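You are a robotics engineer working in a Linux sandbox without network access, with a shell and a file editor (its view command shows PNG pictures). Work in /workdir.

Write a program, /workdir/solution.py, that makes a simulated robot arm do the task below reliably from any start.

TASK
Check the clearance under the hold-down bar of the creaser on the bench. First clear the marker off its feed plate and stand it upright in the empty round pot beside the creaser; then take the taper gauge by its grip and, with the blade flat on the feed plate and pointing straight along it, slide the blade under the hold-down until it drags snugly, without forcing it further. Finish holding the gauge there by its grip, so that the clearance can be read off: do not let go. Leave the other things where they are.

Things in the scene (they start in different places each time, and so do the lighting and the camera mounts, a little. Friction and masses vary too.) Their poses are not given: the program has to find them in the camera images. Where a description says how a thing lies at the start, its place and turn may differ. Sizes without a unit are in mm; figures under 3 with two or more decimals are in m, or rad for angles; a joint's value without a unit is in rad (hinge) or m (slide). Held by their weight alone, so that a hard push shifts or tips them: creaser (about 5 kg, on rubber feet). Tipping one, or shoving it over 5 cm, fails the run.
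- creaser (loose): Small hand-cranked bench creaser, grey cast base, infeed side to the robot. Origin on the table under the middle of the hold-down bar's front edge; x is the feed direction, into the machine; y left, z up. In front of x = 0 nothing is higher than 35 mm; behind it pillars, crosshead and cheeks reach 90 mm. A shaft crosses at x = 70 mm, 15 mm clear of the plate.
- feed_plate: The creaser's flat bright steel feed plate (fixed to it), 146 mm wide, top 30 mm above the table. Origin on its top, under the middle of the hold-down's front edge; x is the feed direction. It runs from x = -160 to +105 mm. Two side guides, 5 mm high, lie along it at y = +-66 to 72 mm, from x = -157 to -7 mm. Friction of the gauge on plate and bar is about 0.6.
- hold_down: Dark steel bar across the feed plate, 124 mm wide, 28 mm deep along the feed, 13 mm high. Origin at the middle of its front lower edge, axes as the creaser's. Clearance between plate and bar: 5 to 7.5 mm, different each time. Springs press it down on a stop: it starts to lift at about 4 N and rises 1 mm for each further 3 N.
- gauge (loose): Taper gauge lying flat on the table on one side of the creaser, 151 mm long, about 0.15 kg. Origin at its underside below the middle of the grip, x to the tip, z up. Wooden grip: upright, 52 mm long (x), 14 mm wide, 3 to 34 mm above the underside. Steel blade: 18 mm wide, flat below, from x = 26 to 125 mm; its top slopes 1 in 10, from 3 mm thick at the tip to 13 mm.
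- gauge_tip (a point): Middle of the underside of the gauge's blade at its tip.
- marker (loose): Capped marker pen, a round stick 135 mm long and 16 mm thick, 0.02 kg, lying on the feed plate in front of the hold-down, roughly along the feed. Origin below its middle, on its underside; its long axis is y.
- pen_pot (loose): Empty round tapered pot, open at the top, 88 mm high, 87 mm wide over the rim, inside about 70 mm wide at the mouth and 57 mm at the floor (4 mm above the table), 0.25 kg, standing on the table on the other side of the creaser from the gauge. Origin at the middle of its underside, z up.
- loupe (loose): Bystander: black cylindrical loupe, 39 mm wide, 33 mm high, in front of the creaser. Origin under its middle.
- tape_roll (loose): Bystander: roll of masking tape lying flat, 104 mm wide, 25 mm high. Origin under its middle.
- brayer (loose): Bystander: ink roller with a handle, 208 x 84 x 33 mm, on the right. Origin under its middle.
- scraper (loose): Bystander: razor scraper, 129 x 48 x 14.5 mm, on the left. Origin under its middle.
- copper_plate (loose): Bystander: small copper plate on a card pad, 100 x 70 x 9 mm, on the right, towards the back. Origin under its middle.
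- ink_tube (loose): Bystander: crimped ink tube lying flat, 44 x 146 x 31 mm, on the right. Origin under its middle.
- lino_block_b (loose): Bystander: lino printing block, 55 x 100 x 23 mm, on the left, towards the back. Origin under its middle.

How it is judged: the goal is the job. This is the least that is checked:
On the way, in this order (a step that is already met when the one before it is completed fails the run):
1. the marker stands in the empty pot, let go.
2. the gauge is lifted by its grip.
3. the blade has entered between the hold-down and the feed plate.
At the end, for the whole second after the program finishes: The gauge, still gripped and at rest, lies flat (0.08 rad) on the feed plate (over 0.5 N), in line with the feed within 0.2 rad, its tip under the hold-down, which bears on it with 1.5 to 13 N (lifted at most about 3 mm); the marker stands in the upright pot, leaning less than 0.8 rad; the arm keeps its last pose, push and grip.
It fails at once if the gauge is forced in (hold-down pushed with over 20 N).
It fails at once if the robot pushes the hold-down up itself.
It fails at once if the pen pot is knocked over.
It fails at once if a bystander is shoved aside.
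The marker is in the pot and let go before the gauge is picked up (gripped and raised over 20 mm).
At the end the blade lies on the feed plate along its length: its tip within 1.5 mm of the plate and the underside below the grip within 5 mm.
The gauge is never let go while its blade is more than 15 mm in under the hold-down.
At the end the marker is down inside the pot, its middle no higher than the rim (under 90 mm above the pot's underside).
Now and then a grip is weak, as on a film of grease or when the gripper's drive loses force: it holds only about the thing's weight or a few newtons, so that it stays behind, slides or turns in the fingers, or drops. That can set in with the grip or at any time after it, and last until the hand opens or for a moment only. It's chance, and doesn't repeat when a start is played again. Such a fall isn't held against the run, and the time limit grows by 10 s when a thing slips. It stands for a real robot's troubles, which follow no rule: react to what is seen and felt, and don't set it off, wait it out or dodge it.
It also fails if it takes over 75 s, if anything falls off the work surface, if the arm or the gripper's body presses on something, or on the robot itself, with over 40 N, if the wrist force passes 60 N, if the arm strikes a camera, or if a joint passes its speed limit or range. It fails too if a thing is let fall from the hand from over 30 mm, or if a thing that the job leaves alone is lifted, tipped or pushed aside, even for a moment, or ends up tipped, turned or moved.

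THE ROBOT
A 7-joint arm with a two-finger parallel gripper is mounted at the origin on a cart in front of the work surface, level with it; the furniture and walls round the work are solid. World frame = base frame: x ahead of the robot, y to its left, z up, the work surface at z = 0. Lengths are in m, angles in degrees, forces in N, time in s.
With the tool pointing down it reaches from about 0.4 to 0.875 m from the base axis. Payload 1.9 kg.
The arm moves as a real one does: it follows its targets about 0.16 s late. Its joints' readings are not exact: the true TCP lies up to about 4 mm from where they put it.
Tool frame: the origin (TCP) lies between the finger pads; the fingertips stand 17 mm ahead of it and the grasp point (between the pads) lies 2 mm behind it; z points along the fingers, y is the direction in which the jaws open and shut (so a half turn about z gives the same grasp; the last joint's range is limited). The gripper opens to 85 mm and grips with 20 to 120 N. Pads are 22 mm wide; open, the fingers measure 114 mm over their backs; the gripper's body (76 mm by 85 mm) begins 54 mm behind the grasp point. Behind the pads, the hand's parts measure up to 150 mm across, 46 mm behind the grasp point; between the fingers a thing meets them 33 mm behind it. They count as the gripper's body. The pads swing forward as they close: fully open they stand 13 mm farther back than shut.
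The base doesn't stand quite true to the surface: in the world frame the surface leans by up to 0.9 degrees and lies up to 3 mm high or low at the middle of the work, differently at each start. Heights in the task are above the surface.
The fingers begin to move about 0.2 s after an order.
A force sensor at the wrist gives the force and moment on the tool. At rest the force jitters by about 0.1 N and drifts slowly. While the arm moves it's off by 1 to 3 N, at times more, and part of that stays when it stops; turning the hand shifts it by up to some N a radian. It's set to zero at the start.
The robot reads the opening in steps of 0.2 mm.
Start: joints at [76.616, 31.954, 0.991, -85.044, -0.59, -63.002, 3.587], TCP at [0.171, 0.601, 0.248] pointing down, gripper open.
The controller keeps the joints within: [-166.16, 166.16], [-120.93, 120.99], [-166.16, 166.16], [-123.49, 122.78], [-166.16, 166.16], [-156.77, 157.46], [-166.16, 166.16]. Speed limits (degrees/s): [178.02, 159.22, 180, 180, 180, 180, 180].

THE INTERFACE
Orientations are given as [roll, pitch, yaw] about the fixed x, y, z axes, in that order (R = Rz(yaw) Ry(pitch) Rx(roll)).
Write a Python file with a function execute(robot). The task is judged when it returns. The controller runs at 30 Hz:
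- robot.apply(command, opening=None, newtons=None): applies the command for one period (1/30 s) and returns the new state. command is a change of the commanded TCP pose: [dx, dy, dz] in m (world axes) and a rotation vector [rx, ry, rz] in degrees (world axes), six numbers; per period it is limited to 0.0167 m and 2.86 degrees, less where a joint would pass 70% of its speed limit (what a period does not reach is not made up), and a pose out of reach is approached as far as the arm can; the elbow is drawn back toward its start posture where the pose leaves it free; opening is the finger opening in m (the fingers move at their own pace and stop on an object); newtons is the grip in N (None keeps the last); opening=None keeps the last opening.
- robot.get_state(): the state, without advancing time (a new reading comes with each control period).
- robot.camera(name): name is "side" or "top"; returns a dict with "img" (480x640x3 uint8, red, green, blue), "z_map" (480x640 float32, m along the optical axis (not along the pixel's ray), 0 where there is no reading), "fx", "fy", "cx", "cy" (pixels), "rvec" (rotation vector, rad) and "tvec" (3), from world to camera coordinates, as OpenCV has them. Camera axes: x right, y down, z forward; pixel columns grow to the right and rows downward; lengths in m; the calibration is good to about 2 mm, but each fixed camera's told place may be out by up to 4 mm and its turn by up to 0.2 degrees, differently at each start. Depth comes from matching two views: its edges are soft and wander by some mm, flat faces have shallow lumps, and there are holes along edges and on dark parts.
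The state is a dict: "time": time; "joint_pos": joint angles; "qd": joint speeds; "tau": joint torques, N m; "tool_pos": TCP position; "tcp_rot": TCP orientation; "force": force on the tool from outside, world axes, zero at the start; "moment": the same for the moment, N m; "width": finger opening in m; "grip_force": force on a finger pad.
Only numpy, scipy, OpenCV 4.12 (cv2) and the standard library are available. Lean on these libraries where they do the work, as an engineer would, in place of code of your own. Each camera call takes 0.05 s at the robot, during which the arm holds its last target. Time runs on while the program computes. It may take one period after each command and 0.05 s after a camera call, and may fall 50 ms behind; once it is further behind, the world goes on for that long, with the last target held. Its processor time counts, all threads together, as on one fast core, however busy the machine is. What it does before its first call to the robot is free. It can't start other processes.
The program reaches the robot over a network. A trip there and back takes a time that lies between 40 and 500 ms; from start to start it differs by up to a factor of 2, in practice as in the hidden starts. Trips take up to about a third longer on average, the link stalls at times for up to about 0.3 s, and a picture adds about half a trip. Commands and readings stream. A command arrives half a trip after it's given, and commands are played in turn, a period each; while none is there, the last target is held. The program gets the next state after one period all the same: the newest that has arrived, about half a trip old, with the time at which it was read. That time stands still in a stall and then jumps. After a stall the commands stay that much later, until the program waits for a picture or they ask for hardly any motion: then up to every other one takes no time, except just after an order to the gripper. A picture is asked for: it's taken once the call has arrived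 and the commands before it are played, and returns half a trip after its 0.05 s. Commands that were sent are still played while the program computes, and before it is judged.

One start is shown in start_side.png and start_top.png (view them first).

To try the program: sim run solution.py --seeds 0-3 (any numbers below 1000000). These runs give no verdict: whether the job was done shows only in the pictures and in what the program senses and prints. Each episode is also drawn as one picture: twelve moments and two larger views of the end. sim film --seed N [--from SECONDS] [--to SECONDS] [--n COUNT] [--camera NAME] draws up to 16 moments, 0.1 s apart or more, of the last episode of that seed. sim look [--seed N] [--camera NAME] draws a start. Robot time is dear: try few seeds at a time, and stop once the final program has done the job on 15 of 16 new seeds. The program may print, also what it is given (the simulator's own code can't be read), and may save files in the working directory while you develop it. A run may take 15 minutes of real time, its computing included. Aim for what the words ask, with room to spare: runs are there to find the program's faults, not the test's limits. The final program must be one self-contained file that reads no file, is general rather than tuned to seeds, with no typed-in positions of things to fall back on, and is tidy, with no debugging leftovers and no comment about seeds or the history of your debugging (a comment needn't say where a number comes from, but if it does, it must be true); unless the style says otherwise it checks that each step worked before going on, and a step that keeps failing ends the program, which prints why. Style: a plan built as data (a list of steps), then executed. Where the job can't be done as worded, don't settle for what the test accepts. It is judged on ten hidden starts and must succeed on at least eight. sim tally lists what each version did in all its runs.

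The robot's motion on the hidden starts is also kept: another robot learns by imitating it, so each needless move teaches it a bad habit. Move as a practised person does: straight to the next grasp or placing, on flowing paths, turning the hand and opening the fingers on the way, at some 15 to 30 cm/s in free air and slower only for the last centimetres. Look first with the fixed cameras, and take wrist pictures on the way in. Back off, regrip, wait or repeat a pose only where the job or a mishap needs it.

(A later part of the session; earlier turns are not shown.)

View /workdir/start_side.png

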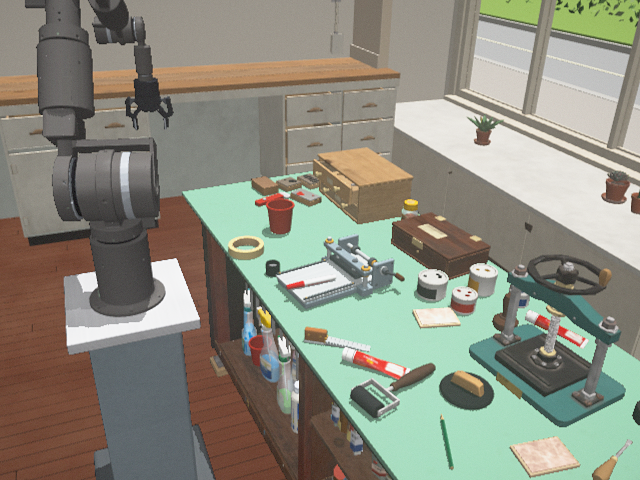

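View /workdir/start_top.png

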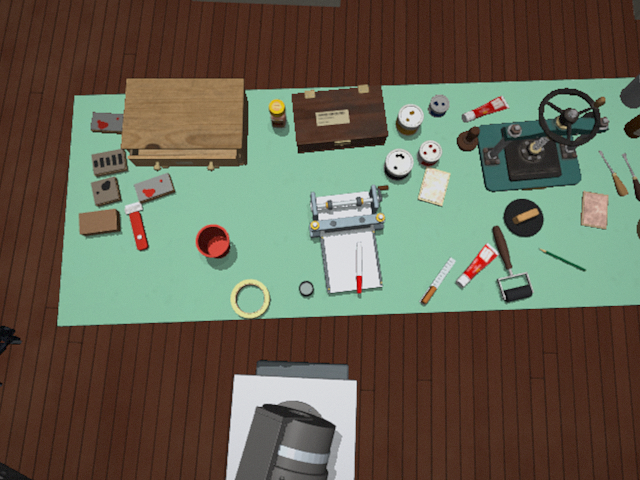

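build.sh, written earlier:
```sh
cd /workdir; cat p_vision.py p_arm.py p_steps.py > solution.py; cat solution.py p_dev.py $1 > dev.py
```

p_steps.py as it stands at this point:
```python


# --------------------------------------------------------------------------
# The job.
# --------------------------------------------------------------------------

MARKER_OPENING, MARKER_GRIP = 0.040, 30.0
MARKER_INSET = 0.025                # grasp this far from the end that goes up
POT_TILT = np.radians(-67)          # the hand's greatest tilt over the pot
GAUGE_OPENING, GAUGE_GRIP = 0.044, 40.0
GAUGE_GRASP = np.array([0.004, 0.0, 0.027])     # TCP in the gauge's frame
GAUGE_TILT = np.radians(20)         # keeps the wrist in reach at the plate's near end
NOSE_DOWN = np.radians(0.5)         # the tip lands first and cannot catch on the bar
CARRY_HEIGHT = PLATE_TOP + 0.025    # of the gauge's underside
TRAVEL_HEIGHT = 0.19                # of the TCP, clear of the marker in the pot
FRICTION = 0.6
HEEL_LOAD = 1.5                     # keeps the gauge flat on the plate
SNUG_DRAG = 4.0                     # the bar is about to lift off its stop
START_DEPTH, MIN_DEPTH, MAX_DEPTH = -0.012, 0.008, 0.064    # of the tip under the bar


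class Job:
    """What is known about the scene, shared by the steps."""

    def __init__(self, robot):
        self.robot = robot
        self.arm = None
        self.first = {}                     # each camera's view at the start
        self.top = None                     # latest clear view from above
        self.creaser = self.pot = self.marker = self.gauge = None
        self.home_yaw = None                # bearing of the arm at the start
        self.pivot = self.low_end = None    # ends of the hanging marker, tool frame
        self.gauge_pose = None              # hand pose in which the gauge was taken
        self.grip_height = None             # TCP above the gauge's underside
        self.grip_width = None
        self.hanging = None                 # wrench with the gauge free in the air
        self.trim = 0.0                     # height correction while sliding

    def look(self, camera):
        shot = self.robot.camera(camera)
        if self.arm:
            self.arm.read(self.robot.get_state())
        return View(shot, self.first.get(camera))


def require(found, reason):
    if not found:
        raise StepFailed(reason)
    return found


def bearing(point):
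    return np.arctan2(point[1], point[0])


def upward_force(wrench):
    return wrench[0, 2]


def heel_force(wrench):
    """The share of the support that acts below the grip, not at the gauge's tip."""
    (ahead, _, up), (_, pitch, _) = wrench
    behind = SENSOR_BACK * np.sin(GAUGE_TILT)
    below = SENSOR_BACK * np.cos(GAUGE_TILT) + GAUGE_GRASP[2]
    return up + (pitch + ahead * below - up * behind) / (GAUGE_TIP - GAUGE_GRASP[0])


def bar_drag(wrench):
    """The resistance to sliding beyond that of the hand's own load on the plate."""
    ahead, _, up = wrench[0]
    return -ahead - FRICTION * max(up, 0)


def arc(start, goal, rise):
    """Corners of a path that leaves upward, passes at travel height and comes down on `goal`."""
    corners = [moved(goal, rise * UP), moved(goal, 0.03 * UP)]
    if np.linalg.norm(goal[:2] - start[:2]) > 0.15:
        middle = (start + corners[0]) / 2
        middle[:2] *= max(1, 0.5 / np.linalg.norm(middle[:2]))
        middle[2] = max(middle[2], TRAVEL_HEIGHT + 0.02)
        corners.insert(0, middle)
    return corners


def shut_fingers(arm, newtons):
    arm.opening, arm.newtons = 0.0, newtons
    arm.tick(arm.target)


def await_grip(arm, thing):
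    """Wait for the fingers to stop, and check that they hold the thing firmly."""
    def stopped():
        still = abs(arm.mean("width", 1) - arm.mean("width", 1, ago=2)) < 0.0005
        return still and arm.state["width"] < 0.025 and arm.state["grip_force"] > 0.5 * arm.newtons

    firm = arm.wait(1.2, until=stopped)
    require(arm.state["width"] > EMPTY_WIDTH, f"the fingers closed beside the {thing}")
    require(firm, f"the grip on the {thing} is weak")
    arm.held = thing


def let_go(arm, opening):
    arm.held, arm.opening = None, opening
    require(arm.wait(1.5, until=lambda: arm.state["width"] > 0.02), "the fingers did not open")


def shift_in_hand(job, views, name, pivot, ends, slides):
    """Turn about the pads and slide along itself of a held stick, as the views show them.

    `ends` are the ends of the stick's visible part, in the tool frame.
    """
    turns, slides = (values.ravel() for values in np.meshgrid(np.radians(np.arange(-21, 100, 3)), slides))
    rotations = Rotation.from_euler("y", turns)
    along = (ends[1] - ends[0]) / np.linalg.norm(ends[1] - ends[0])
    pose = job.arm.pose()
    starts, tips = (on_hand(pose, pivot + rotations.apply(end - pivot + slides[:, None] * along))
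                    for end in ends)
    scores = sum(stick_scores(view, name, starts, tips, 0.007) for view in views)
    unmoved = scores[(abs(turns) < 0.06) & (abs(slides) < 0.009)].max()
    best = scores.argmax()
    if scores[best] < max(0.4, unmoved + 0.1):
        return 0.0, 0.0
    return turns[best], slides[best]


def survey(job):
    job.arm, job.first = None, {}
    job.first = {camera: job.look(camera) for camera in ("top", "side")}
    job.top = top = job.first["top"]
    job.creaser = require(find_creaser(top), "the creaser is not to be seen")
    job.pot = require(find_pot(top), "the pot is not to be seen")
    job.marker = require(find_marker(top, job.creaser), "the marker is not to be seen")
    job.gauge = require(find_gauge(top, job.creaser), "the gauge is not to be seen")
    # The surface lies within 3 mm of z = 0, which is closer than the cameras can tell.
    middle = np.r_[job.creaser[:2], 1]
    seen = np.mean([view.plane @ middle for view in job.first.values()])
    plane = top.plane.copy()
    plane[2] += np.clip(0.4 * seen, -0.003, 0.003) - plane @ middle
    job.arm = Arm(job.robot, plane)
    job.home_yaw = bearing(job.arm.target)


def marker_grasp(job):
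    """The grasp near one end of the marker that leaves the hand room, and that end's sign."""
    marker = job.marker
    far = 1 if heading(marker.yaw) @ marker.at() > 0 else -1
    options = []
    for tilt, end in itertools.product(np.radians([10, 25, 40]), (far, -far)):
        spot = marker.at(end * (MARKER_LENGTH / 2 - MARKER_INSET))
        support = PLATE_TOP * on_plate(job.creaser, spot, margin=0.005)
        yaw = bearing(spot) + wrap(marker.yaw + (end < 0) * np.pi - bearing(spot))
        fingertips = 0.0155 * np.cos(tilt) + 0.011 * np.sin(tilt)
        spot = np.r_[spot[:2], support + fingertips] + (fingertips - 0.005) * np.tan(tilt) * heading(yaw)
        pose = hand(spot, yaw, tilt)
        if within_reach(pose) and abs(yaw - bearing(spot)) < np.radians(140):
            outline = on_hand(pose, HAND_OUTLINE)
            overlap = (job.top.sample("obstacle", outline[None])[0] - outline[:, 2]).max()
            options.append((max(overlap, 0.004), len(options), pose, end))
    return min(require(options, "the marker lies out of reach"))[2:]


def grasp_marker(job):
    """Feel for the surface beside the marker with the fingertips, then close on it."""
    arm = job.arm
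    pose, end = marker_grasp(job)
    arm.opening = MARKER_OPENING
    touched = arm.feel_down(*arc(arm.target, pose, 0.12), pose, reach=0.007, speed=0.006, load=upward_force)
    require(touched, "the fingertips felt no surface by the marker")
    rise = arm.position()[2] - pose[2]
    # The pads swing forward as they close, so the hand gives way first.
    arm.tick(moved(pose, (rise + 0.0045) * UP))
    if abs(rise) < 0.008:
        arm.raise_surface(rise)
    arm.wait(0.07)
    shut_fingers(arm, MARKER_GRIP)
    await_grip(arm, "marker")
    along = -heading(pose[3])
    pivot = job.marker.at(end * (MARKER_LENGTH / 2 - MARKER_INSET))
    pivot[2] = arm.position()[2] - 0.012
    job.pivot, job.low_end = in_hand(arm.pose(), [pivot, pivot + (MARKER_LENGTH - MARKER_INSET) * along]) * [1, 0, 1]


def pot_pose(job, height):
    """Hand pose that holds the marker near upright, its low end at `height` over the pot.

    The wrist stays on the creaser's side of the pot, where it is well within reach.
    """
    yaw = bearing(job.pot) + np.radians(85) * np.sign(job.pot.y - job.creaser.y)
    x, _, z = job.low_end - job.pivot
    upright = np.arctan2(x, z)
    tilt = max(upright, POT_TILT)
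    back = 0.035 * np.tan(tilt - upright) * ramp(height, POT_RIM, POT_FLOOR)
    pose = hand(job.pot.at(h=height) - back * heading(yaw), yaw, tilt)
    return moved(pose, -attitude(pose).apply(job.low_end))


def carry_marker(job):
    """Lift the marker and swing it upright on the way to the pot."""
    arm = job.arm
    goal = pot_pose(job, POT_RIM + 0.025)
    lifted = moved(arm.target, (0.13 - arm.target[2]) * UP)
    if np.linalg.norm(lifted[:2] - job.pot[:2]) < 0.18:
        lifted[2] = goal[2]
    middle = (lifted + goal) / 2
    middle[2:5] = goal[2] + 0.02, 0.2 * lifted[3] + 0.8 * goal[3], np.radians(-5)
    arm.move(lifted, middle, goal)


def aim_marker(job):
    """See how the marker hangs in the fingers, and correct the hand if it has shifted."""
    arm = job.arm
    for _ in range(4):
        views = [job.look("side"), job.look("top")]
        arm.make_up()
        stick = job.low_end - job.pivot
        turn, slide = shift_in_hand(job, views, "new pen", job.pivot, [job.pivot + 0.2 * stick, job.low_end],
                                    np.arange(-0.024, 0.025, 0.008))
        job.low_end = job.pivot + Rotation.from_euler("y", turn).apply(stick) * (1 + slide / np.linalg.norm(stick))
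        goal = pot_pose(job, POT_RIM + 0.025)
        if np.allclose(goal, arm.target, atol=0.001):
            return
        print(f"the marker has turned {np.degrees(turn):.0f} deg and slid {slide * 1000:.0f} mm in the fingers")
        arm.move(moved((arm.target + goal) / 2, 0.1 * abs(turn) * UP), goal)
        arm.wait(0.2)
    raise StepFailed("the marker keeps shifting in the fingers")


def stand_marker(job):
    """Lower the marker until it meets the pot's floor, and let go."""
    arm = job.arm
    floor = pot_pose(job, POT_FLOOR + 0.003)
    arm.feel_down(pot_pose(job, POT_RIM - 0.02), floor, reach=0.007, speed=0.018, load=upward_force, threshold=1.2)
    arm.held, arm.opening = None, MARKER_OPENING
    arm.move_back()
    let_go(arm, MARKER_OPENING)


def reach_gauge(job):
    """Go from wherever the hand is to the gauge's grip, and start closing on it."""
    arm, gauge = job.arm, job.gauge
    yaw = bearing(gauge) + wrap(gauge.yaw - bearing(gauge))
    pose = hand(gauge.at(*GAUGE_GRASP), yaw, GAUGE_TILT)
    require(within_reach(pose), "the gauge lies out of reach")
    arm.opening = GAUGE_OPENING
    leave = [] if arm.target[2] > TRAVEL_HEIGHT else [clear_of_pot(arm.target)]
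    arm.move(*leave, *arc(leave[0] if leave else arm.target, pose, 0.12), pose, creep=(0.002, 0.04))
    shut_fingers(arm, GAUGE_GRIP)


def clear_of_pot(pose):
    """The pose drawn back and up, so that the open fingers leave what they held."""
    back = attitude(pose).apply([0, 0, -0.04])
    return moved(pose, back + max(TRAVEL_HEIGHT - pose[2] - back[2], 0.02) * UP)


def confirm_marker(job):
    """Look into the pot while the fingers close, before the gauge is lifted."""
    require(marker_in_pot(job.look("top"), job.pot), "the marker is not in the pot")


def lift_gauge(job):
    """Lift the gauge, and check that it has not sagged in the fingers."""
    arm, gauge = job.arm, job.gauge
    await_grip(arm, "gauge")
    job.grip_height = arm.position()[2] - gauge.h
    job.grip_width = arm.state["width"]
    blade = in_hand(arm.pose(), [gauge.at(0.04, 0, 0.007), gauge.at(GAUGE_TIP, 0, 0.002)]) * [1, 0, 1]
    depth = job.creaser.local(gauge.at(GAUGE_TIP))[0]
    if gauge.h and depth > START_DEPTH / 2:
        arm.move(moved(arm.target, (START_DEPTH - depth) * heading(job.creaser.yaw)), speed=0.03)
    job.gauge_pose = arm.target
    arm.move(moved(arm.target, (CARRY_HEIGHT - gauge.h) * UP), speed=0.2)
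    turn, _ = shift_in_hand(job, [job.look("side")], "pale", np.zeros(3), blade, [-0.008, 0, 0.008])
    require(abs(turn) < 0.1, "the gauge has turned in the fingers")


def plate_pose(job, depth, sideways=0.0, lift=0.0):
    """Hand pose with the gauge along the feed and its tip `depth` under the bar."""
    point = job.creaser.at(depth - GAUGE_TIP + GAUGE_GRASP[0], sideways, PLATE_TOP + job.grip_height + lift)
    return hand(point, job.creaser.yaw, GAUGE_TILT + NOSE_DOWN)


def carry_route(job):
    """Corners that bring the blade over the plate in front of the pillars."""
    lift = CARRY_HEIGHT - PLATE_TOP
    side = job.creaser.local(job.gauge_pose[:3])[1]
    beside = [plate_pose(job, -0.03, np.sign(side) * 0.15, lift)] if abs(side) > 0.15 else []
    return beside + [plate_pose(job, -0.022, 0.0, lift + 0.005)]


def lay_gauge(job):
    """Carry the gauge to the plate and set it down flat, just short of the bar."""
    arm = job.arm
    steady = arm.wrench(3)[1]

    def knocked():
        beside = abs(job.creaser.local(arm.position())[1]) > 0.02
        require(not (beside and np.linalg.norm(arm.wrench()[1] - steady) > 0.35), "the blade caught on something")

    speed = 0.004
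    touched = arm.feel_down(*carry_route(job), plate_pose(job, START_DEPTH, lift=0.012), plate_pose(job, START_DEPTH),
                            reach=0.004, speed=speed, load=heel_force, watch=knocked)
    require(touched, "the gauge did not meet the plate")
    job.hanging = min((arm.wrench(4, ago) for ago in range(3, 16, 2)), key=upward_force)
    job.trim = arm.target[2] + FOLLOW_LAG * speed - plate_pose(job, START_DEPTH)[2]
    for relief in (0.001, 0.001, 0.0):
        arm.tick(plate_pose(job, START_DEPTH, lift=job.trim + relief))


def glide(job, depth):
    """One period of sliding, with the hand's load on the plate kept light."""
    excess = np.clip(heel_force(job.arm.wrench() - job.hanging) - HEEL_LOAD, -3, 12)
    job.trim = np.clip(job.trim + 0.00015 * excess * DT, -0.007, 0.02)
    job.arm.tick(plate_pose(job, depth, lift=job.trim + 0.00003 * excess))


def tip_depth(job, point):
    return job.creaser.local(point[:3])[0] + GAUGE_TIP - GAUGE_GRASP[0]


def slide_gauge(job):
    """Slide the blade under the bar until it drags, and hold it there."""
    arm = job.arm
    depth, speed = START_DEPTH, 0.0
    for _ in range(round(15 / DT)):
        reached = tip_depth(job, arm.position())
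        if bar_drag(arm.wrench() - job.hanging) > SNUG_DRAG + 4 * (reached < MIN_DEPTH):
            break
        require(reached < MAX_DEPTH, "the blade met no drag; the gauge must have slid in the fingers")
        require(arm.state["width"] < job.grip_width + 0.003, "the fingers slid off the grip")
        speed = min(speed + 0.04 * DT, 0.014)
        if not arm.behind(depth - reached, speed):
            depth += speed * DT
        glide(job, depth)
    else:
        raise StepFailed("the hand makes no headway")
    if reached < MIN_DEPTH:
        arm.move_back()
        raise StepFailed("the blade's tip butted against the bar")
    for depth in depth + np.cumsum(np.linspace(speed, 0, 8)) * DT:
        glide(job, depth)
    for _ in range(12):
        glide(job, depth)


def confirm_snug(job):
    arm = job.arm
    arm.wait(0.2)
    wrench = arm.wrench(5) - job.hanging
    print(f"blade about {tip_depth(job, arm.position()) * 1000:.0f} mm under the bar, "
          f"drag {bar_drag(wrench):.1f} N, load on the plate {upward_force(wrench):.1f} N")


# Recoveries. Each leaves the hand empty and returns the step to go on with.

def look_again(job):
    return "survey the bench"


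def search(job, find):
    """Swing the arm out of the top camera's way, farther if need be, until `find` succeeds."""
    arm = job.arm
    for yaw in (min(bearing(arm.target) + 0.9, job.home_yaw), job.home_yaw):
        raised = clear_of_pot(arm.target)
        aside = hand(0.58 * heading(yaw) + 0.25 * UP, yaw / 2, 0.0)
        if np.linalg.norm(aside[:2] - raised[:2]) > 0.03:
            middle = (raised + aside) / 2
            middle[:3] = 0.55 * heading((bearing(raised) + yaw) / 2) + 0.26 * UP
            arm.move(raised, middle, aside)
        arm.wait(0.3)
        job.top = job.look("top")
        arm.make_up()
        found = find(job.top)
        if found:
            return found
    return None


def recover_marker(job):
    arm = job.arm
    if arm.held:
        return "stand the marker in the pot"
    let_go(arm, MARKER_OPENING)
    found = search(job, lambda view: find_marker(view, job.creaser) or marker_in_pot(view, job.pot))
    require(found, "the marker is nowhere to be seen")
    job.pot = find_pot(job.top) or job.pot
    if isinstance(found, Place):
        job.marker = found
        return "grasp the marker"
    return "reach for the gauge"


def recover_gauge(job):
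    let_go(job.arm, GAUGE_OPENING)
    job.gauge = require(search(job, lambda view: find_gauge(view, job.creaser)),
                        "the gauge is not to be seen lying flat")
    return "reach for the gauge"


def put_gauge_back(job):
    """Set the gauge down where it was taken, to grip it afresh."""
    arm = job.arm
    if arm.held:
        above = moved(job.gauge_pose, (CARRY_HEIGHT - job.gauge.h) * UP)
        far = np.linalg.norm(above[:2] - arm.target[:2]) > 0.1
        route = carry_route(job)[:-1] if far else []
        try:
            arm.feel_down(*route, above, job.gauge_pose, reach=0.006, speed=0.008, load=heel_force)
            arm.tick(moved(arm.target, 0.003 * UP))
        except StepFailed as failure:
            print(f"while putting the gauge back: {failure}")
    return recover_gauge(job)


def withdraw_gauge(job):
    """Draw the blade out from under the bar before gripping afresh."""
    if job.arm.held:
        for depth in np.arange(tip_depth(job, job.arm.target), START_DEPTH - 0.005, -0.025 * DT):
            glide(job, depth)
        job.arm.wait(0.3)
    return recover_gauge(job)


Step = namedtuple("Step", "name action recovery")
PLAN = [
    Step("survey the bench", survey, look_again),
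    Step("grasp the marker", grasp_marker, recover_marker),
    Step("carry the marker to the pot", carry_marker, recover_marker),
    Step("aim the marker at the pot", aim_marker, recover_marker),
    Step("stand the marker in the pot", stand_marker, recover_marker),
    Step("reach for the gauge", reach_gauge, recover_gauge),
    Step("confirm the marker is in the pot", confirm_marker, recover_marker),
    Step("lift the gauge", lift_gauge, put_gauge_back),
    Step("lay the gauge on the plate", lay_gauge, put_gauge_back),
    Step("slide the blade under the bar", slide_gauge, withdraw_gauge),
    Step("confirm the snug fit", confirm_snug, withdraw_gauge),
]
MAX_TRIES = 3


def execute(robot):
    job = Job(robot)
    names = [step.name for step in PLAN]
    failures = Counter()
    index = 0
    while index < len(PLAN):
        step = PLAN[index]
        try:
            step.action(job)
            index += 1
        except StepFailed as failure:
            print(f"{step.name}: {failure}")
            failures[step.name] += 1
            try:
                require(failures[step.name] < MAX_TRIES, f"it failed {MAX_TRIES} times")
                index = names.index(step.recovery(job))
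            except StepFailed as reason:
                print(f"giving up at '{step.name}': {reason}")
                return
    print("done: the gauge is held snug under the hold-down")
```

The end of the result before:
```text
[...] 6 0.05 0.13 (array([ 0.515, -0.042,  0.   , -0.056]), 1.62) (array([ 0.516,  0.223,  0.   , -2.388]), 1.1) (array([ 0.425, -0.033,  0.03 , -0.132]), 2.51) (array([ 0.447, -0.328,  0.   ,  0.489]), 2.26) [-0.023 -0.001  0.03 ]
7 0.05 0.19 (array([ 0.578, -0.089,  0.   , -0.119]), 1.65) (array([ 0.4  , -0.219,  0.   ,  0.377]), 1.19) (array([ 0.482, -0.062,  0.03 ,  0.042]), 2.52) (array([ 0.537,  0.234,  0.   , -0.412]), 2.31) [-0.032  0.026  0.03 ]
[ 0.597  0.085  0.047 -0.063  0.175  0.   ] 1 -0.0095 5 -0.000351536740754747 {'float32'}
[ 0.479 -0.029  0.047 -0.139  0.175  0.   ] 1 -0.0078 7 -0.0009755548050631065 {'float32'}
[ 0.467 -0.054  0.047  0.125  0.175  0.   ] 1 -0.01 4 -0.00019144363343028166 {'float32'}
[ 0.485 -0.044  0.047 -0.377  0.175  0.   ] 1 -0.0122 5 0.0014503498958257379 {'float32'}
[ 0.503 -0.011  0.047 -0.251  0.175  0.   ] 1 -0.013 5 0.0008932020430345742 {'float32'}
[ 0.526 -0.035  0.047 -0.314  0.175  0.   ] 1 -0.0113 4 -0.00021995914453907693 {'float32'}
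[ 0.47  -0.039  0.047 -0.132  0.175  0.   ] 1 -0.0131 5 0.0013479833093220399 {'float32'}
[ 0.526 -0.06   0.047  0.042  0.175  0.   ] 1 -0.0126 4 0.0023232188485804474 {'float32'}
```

```bash
cd /workdir; python3 - <<'E'
s=open('p_steps.py').read()
def rep(a,b):
    global s
    assert s.count(a)==1,a
    s=s.replace(a,b)
rep("pivot, ends, slides):","pivot, ends, turns, slides):")
rep("np.meshgrid(np.radians(np.arange(-21, 100, 3)), slides))","np.meshgrid(turns, slides))")
rep("                                    np.arange(-0.024","                                    np.radians(np.arange(-21, 100, 3)), np.arange(-0.024")
rep("blade, [-0.008, 0, 0.008])","blade,\n                            np.radians(np.arange(-45, 4, 3)), [-0.008, 0, 0.008])")
open('p_steps.py','w').write(s)
E
sh build.sh; sim run dev.py --seeds 0-3
```

```text
seed 0: ran (25.69 s, 0.23 s of it while the program computed)
  peaks (forces smoothed over 0.04 s; joint_speed as a share of its limit): {'wrist_N': 27.14, 'joint_speed': 0.5}
  printed:
    [ 0.64   0.052  0.    -0.195] [ 0.5    0.305 -0.    -2.639] [ 0.552  0.088  0.03  -0.063] [ 0.463 -0.326  0.    -0.565]
    rise 1.0 w 12.0
    trim -1.0
    blade about 26 mm under the bar, drag 7.2 N, load on the plate -2.0 N
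    done: the gauge is held snug under the hold-down
    after: drag 7.0 up -1.5 heel -1.7
    log 683879 | survey 0.0, grasp_marker 0.5, carry_marker 5.6, aim_marker 8.4, stand_marker 8.8, reach_gauge 10.3, confirm_marker 13.9, lift_gauge 14.1, lay_gauge 15.3, slide_gauge 19.2, confirm_snug 23.0, end 23.2
seed 1: stopped at 11.89 s: the force at the wrist passed 60 N (11.89 s, 0.33 s of it while the program computed)
  peaks (forces smoothed over 0.04 s; joint_speed as a share of its limit): {'wrist_N': 60.28, 'joint_speed': 0.42}
  printed:
    [ 0.521 -0.038  0.     0.175] [ 0.468 -0.286  0.    -0.279] [ 0.422 -0.06   0.03   0.125] [ 0.379  0.235  0.    -0.195]
    rise -1.4 w 12.2
    the marker has turned 21 deg and slid -24 mm in the fingers
    log 648888 | survey 0.0, grasp_marker 0.4, carry_marker 6.5, aim_marker 9.3, stand_marker 10.9
seed 2: ran (27.67 s, 0.25 s of it while the program computed)
  peaks (forces smoothed over 0.04 s; joint_speed as a share of its limit): {'wrist_N': 35.85, 'joint_speed': 0.45}
  printed:
    [ 0.536 -0.054 -0.    -0.15 ] [ 0.577  0.427  0.    -2.178] [ 0.443 -0.028  0.03  -0.377] [ 0.409 -0.262  0.    -0.377]
    rise -2.9 w 12.0
    trim -1.5
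    blade about 39 mm under the bar, drag 8.2 N, load on the plate -1.2 N
    done: the gauge is held snug under the hold-down
    after: drag 8.8 up 1.3 heel -1.7
    log 688338 | survey 0.0, grasp_marker 0.4, carry_marker 6.7, aim_marker 9.8, stand_marker 10.1, reach_gauge 11.7, confirm_marker 15.4, lift_gauge 15.5, lay_gauge 16.7, slide_gauge 20.2, confirm_snug 25.0, end 25.2
seed 3: ran (27.27 s, 0.21 s of it while the program computed)
  peaks (forces smoothed over 0.04 s; joint_speed as a share of its limit): {'wrist_N': 24.96, 'joint_speed': 0.49}
  printed:
    [ 0.535 -0.016  0.     0.032] [ 0.54   0.311  0.    -0.056] [ 0.434 -0.023  0.03  -0.139] [ 0.442 -0.293  0.    -0.23 ]
    rise -2.3 w 12.0
    trim 3.2
    blade about 48 mm under the bar, drag 6.1 N, load on the plate 5.9 N
    done: the gauge is held snug under the hold-down
    after: drag 5.1 up 9.3 heel 3.6
    log 697942 | survey 0.0, grasp_marker 0.4, carry_marker 6.6, aim_marker 9.4, stand_marker 9.8, reach_gauge 11.3, confirm_marker 14.7, lift_gauge 14.8, lay_gauge 17.1, slide_gauge 19.5, confirm_snug 24.6, end 24.8
seed 0 drawn, picture: /workdir/pics/film_15_0.png
seed 1 drawn, picture: /workdir/pics/film_15_1.png
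seed 2 drawn, picture: /workdir/pics/film_15_2.png
seed 3 drawn, picture: /workdir/pics/film_15_3.png
4 run
```

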